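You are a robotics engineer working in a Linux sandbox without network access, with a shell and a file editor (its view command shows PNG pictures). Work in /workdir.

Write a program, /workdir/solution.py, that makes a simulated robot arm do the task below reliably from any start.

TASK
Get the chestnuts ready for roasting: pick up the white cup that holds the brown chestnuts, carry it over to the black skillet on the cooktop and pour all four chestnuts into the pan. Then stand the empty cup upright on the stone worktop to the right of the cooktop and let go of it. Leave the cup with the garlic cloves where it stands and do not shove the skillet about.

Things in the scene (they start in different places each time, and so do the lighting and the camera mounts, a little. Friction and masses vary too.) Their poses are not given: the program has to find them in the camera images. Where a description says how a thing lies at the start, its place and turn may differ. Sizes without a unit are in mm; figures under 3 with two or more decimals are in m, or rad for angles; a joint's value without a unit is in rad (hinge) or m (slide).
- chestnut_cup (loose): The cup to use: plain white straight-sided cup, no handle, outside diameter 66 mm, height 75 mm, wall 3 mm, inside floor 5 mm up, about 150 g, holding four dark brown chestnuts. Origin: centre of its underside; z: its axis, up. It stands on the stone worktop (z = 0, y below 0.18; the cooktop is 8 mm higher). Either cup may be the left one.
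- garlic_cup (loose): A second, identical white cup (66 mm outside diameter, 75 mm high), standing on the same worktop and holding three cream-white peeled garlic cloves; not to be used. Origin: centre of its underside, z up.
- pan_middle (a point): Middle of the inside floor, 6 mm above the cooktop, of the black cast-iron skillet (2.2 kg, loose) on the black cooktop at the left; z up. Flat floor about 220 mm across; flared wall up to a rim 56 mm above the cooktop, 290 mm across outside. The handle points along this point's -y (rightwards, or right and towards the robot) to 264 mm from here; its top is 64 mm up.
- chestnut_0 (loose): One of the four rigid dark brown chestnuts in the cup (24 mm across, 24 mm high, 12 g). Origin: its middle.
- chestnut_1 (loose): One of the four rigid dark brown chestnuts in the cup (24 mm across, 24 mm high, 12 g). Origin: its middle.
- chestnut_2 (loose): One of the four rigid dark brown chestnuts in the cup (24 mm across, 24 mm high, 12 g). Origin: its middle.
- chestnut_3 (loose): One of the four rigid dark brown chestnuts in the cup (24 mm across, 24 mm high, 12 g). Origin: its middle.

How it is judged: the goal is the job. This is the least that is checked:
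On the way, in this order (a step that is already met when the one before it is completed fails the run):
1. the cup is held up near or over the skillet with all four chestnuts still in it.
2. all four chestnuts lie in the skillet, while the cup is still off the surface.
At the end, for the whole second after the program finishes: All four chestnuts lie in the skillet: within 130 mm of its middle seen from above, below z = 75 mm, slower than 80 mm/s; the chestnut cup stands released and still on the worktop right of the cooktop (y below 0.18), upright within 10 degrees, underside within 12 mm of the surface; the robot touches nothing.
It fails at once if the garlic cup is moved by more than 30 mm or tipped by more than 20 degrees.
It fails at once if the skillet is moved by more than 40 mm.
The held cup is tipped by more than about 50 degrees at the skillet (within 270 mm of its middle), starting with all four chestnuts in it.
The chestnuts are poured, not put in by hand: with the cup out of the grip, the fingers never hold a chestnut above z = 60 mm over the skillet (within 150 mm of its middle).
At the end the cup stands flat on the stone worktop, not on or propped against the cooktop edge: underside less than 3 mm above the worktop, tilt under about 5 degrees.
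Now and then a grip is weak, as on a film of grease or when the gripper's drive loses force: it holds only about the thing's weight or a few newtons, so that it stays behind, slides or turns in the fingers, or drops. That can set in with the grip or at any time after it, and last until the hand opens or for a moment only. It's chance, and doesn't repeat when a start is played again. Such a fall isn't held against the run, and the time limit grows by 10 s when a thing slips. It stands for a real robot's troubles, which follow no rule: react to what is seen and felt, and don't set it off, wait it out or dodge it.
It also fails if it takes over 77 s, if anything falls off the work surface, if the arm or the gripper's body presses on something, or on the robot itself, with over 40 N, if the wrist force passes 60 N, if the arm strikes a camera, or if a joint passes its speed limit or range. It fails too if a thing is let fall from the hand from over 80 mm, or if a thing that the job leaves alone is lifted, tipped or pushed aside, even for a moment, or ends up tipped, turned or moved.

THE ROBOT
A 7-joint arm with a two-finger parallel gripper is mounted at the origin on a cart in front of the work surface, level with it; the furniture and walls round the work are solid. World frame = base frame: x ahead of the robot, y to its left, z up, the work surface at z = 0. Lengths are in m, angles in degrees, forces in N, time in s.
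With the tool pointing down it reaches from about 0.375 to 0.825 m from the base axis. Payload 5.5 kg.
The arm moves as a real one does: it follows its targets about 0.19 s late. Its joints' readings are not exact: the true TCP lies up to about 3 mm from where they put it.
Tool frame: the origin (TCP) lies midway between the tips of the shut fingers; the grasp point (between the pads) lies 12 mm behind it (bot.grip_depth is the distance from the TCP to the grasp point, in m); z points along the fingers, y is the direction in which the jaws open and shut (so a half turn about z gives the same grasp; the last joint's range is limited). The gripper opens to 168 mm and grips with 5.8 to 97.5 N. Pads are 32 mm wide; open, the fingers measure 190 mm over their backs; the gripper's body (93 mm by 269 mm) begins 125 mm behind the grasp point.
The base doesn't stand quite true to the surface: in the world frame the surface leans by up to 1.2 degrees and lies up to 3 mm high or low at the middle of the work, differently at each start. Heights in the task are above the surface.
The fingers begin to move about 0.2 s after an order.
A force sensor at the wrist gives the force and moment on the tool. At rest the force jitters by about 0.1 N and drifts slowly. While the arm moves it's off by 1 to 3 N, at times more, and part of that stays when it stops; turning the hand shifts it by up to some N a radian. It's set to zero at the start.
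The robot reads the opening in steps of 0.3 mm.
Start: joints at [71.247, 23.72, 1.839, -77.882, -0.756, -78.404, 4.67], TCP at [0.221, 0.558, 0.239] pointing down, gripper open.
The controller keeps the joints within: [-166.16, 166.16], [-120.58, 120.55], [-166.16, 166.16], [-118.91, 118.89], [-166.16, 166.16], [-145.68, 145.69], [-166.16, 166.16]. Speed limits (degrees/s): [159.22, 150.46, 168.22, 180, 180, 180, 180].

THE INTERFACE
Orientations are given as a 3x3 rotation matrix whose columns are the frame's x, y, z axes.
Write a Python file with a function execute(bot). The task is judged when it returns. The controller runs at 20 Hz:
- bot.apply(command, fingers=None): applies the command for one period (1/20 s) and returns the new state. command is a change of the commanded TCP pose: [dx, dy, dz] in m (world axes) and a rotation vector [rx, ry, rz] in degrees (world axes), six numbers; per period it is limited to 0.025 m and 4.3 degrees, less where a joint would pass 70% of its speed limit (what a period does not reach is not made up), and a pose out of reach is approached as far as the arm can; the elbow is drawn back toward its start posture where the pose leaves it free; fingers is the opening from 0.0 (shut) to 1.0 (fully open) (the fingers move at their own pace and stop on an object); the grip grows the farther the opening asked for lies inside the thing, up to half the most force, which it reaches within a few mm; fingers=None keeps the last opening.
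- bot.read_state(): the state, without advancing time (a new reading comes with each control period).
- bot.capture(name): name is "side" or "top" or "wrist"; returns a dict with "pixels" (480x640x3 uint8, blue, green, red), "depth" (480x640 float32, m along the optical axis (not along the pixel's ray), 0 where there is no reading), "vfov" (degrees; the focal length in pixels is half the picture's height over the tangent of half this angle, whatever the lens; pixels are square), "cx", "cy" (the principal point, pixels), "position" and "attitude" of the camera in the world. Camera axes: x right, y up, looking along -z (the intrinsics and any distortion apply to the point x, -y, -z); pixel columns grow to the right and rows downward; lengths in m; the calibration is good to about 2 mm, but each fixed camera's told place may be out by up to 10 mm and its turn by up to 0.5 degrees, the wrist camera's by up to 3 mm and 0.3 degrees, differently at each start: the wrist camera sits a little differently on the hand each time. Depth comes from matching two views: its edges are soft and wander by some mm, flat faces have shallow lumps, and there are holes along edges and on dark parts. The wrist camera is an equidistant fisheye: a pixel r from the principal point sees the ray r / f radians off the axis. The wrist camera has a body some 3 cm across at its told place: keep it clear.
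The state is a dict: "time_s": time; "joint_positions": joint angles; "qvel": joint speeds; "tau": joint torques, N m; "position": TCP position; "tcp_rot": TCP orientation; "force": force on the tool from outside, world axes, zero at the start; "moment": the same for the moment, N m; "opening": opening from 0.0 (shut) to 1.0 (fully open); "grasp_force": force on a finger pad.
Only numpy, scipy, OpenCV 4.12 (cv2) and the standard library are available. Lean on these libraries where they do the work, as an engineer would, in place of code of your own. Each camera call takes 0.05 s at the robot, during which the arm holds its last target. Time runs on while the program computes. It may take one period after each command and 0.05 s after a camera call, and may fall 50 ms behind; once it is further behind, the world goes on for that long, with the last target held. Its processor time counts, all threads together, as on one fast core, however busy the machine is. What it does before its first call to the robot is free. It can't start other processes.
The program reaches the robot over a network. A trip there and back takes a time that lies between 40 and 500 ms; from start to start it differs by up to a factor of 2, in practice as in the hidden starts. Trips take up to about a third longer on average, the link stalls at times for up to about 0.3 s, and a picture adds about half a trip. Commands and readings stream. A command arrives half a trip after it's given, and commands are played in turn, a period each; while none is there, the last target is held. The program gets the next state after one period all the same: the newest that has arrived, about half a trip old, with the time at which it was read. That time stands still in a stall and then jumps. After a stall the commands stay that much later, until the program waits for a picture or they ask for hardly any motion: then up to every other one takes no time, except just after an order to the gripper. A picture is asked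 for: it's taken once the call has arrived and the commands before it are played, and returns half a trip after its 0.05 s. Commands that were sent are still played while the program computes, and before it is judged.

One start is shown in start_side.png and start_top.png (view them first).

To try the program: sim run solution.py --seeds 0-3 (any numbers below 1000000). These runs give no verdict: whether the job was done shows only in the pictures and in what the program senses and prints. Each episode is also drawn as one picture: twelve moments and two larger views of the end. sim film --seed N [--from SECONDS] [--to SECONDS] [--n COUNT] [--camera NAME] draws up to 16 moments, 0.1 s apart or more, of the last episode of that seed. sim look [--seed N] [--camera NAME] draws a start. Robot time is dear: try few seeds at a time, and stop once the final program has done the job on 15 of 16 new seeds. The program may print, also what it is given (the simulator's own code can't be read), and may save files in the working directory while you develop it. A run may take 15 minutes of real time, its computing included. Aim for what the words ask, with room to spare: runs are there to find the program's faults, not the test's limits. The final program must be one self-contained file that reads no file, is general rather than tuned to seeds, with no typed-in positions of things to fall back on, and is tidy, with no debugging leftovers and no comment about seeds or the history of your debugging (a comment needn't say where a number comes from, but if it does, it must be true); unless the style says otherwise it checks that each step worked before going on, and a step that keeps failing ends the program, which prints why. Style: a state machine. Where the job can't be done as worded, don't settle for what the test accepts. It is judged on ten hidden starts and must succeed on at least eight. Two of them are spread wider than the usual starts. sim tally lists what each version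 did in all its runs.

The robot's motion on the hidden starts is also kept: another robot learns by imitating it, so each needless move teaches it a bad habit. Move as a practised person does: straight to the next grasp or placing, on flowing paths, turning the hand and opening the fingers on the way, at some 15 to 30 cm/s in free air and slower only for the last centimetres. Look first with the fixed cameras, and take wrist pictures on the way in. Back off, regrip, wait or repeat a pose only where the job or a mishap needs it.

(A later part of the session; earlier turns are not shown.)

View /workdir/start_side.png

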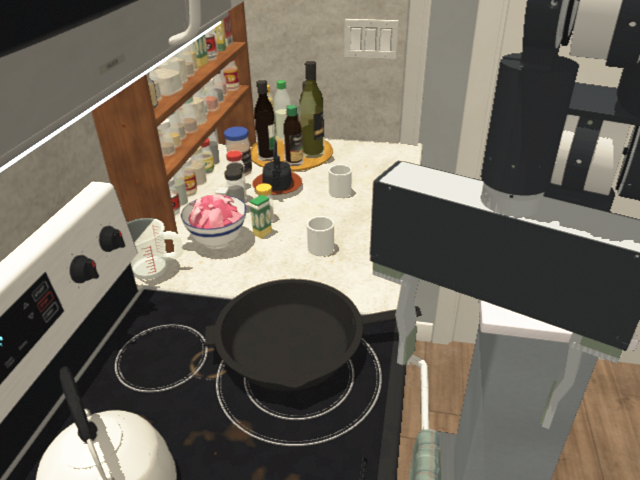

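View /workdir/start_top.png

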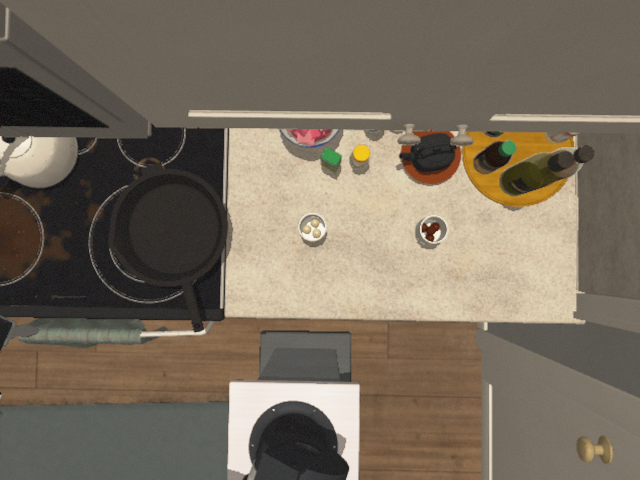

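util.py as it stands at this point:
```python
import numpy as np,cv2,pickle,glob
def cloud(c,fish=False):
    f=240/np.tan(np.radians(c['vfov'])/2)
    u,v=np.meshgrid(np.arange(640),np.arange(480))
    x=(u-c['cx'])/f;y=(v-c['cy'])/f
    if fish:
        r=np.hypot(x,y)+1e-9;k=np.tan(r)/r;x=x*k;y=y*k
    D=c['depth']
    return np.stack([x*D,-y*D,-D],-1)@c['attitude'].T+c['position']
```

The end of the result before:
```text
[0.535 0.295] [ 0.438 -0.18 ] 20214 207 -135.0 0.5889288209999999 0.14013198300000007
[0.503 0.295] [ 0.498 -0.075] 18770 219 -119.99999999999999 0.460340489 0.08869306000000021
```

```bash
cd /workdir; cat solution.py wrap.py > dev.py; sim run dev.py --seeds 1-2
```

```text
seed 1: ran (20.72 s, 0.18 s of it while the program computed)
  peaks (forces smoothed over 0.04 s; joint_speed as a share of its limit): {'wrist_N': 23.06, 'joint_speed': 0.49}
  printed:
      0.0 s  survey
      0.0 s  approach
      4.3 s  grasp
    [ 9.74259638e-03 -1.68302287e-02 -6.71823949e-05] 0.44425489084956526 True
      6.3 s  lift
      6.9 s  pour
    (-85, 0.01, 0, 0.07)
     11.9 s  check_pour
    left in cup False
     11.9 s  carry_back
    (array([ 0.4472426 , -0.19683023]), -130)
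     15.4 s  set_down
    touch -0.002300000000000007
     17.5 s  release
    [ 0.44780143 -0.19774221  0.0324067 ] 0.8866498679877041 -0.00010011955603922071
    data/r_2166263.pkl
seed 2: ran (20.83 s, 0.17 s of it while the program computed)
  peaks (forces smoothed over 0.04 s; joint_speed as a share of its limit): {'wrist_N': 18.25, 'joint_speed': 0.5}
  printed:
      0.0 s  survey
      0.0 s  approach
      4.5 s  grasp
    [-0.00797883 -0.006447   -0.00011838] 0.6014522098046001 True
      6.6 s  lift
      7.1 s  pour
    (-85, 0.01, 0, 0.0)
     12.5 s  check_pour
    left in cup False
     12.5 s  carry_back
    (array([0.49202117, 0.073553  ]), -94)
     15.3 s  set_down
    touch -0.0019000000000000024
     17.3 s  release
    [0.49252823 0.07237919 0.03262885] 1.4588912603585895 -0.00020094344974647203
    data/r_2166474.pkl
seed 1 drawn, picture: /workdir/pics/film_5_1.png
seed 2 drawn, picture: /workdir/pics/film_5_2.png
2 run
```

View /workdir/pics/film_5_1.png

```bash
cd /workdir; cat > show.py <<'E'
from util import *
import sys
def plot(log,W=1900,H=170):
    t=np.array([l[0]['time_s'] for l in log]);rows=[]
    for name,v in [('force',[l[0]['force'] for l in log]),('moment',[l[0]['moment'] for l in log]),('grasp/gap',[[l[0]['grasp_force'],l[0]['opening']*168] for l in log]),('speed',[[np.linalg.norm(l[1][:3])*2000,np.linalg.norm(l[1][3:])*20] for l in log]),('q',[l[0]['joint_positions'] for l in log])]:
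        v=np.array(v);im=np.full((H,W,3),255,np.uint8);lo,hi=v.min(),v.max()
        if name=='force':lo,hi=max(lo,-6),min(hi,8)
        if name=='grasp/gap':hi=100
        for s in range(int(t[-1])+1):x=int(s/t[-1]*W);cv2.line(im,(x,0),(x,H),(220,220,220));cv2.putText(im,str(s),(x,H-3),0,.4,(0,0,0))
        y=int((hi)/(hi-lo)*H);cv2.line(im,(0,y),(W,y),(200,200,200))
        for k in range(v.shape[1]):cv2.polylines(im,[np.c_[t/t[-1]*W,(hi-v[:,k])/(hi-lo)*(H-4)+2].astype(np.int32)],0,[(0,0,255),(0,160,0),(255,0,0),(0,0,0),(200,0,200),(0,200,200),(200,200,0)][k])
        cv2.putText(im,'%s %.2f..%.2f'%(name,lo,hi),(5,15),0,.5,(0,0,0));rows.append(im)
    return np.vstack(rows)
first,log,shots=pickle.load(open(sys.argv[1],'rb'))
ims=[cv2.putText(cv2.resize(s[1]['pixels'],(475,356)),'%.1f'%s[2]['time_s'],(5,20),0,.7,(0,255,255),2) for s in shots[3:]]
while len(ims)%4:ims.append(ims[0]*0)
cv2.imwrite('m.png',np.vstack([plot(log)]+[np.hstack(ims[i:i+4]) for i in range(0,len(ims),4)]))
E
python3 show.py data/r_2166474.pkl
```

View /workdir/m.png

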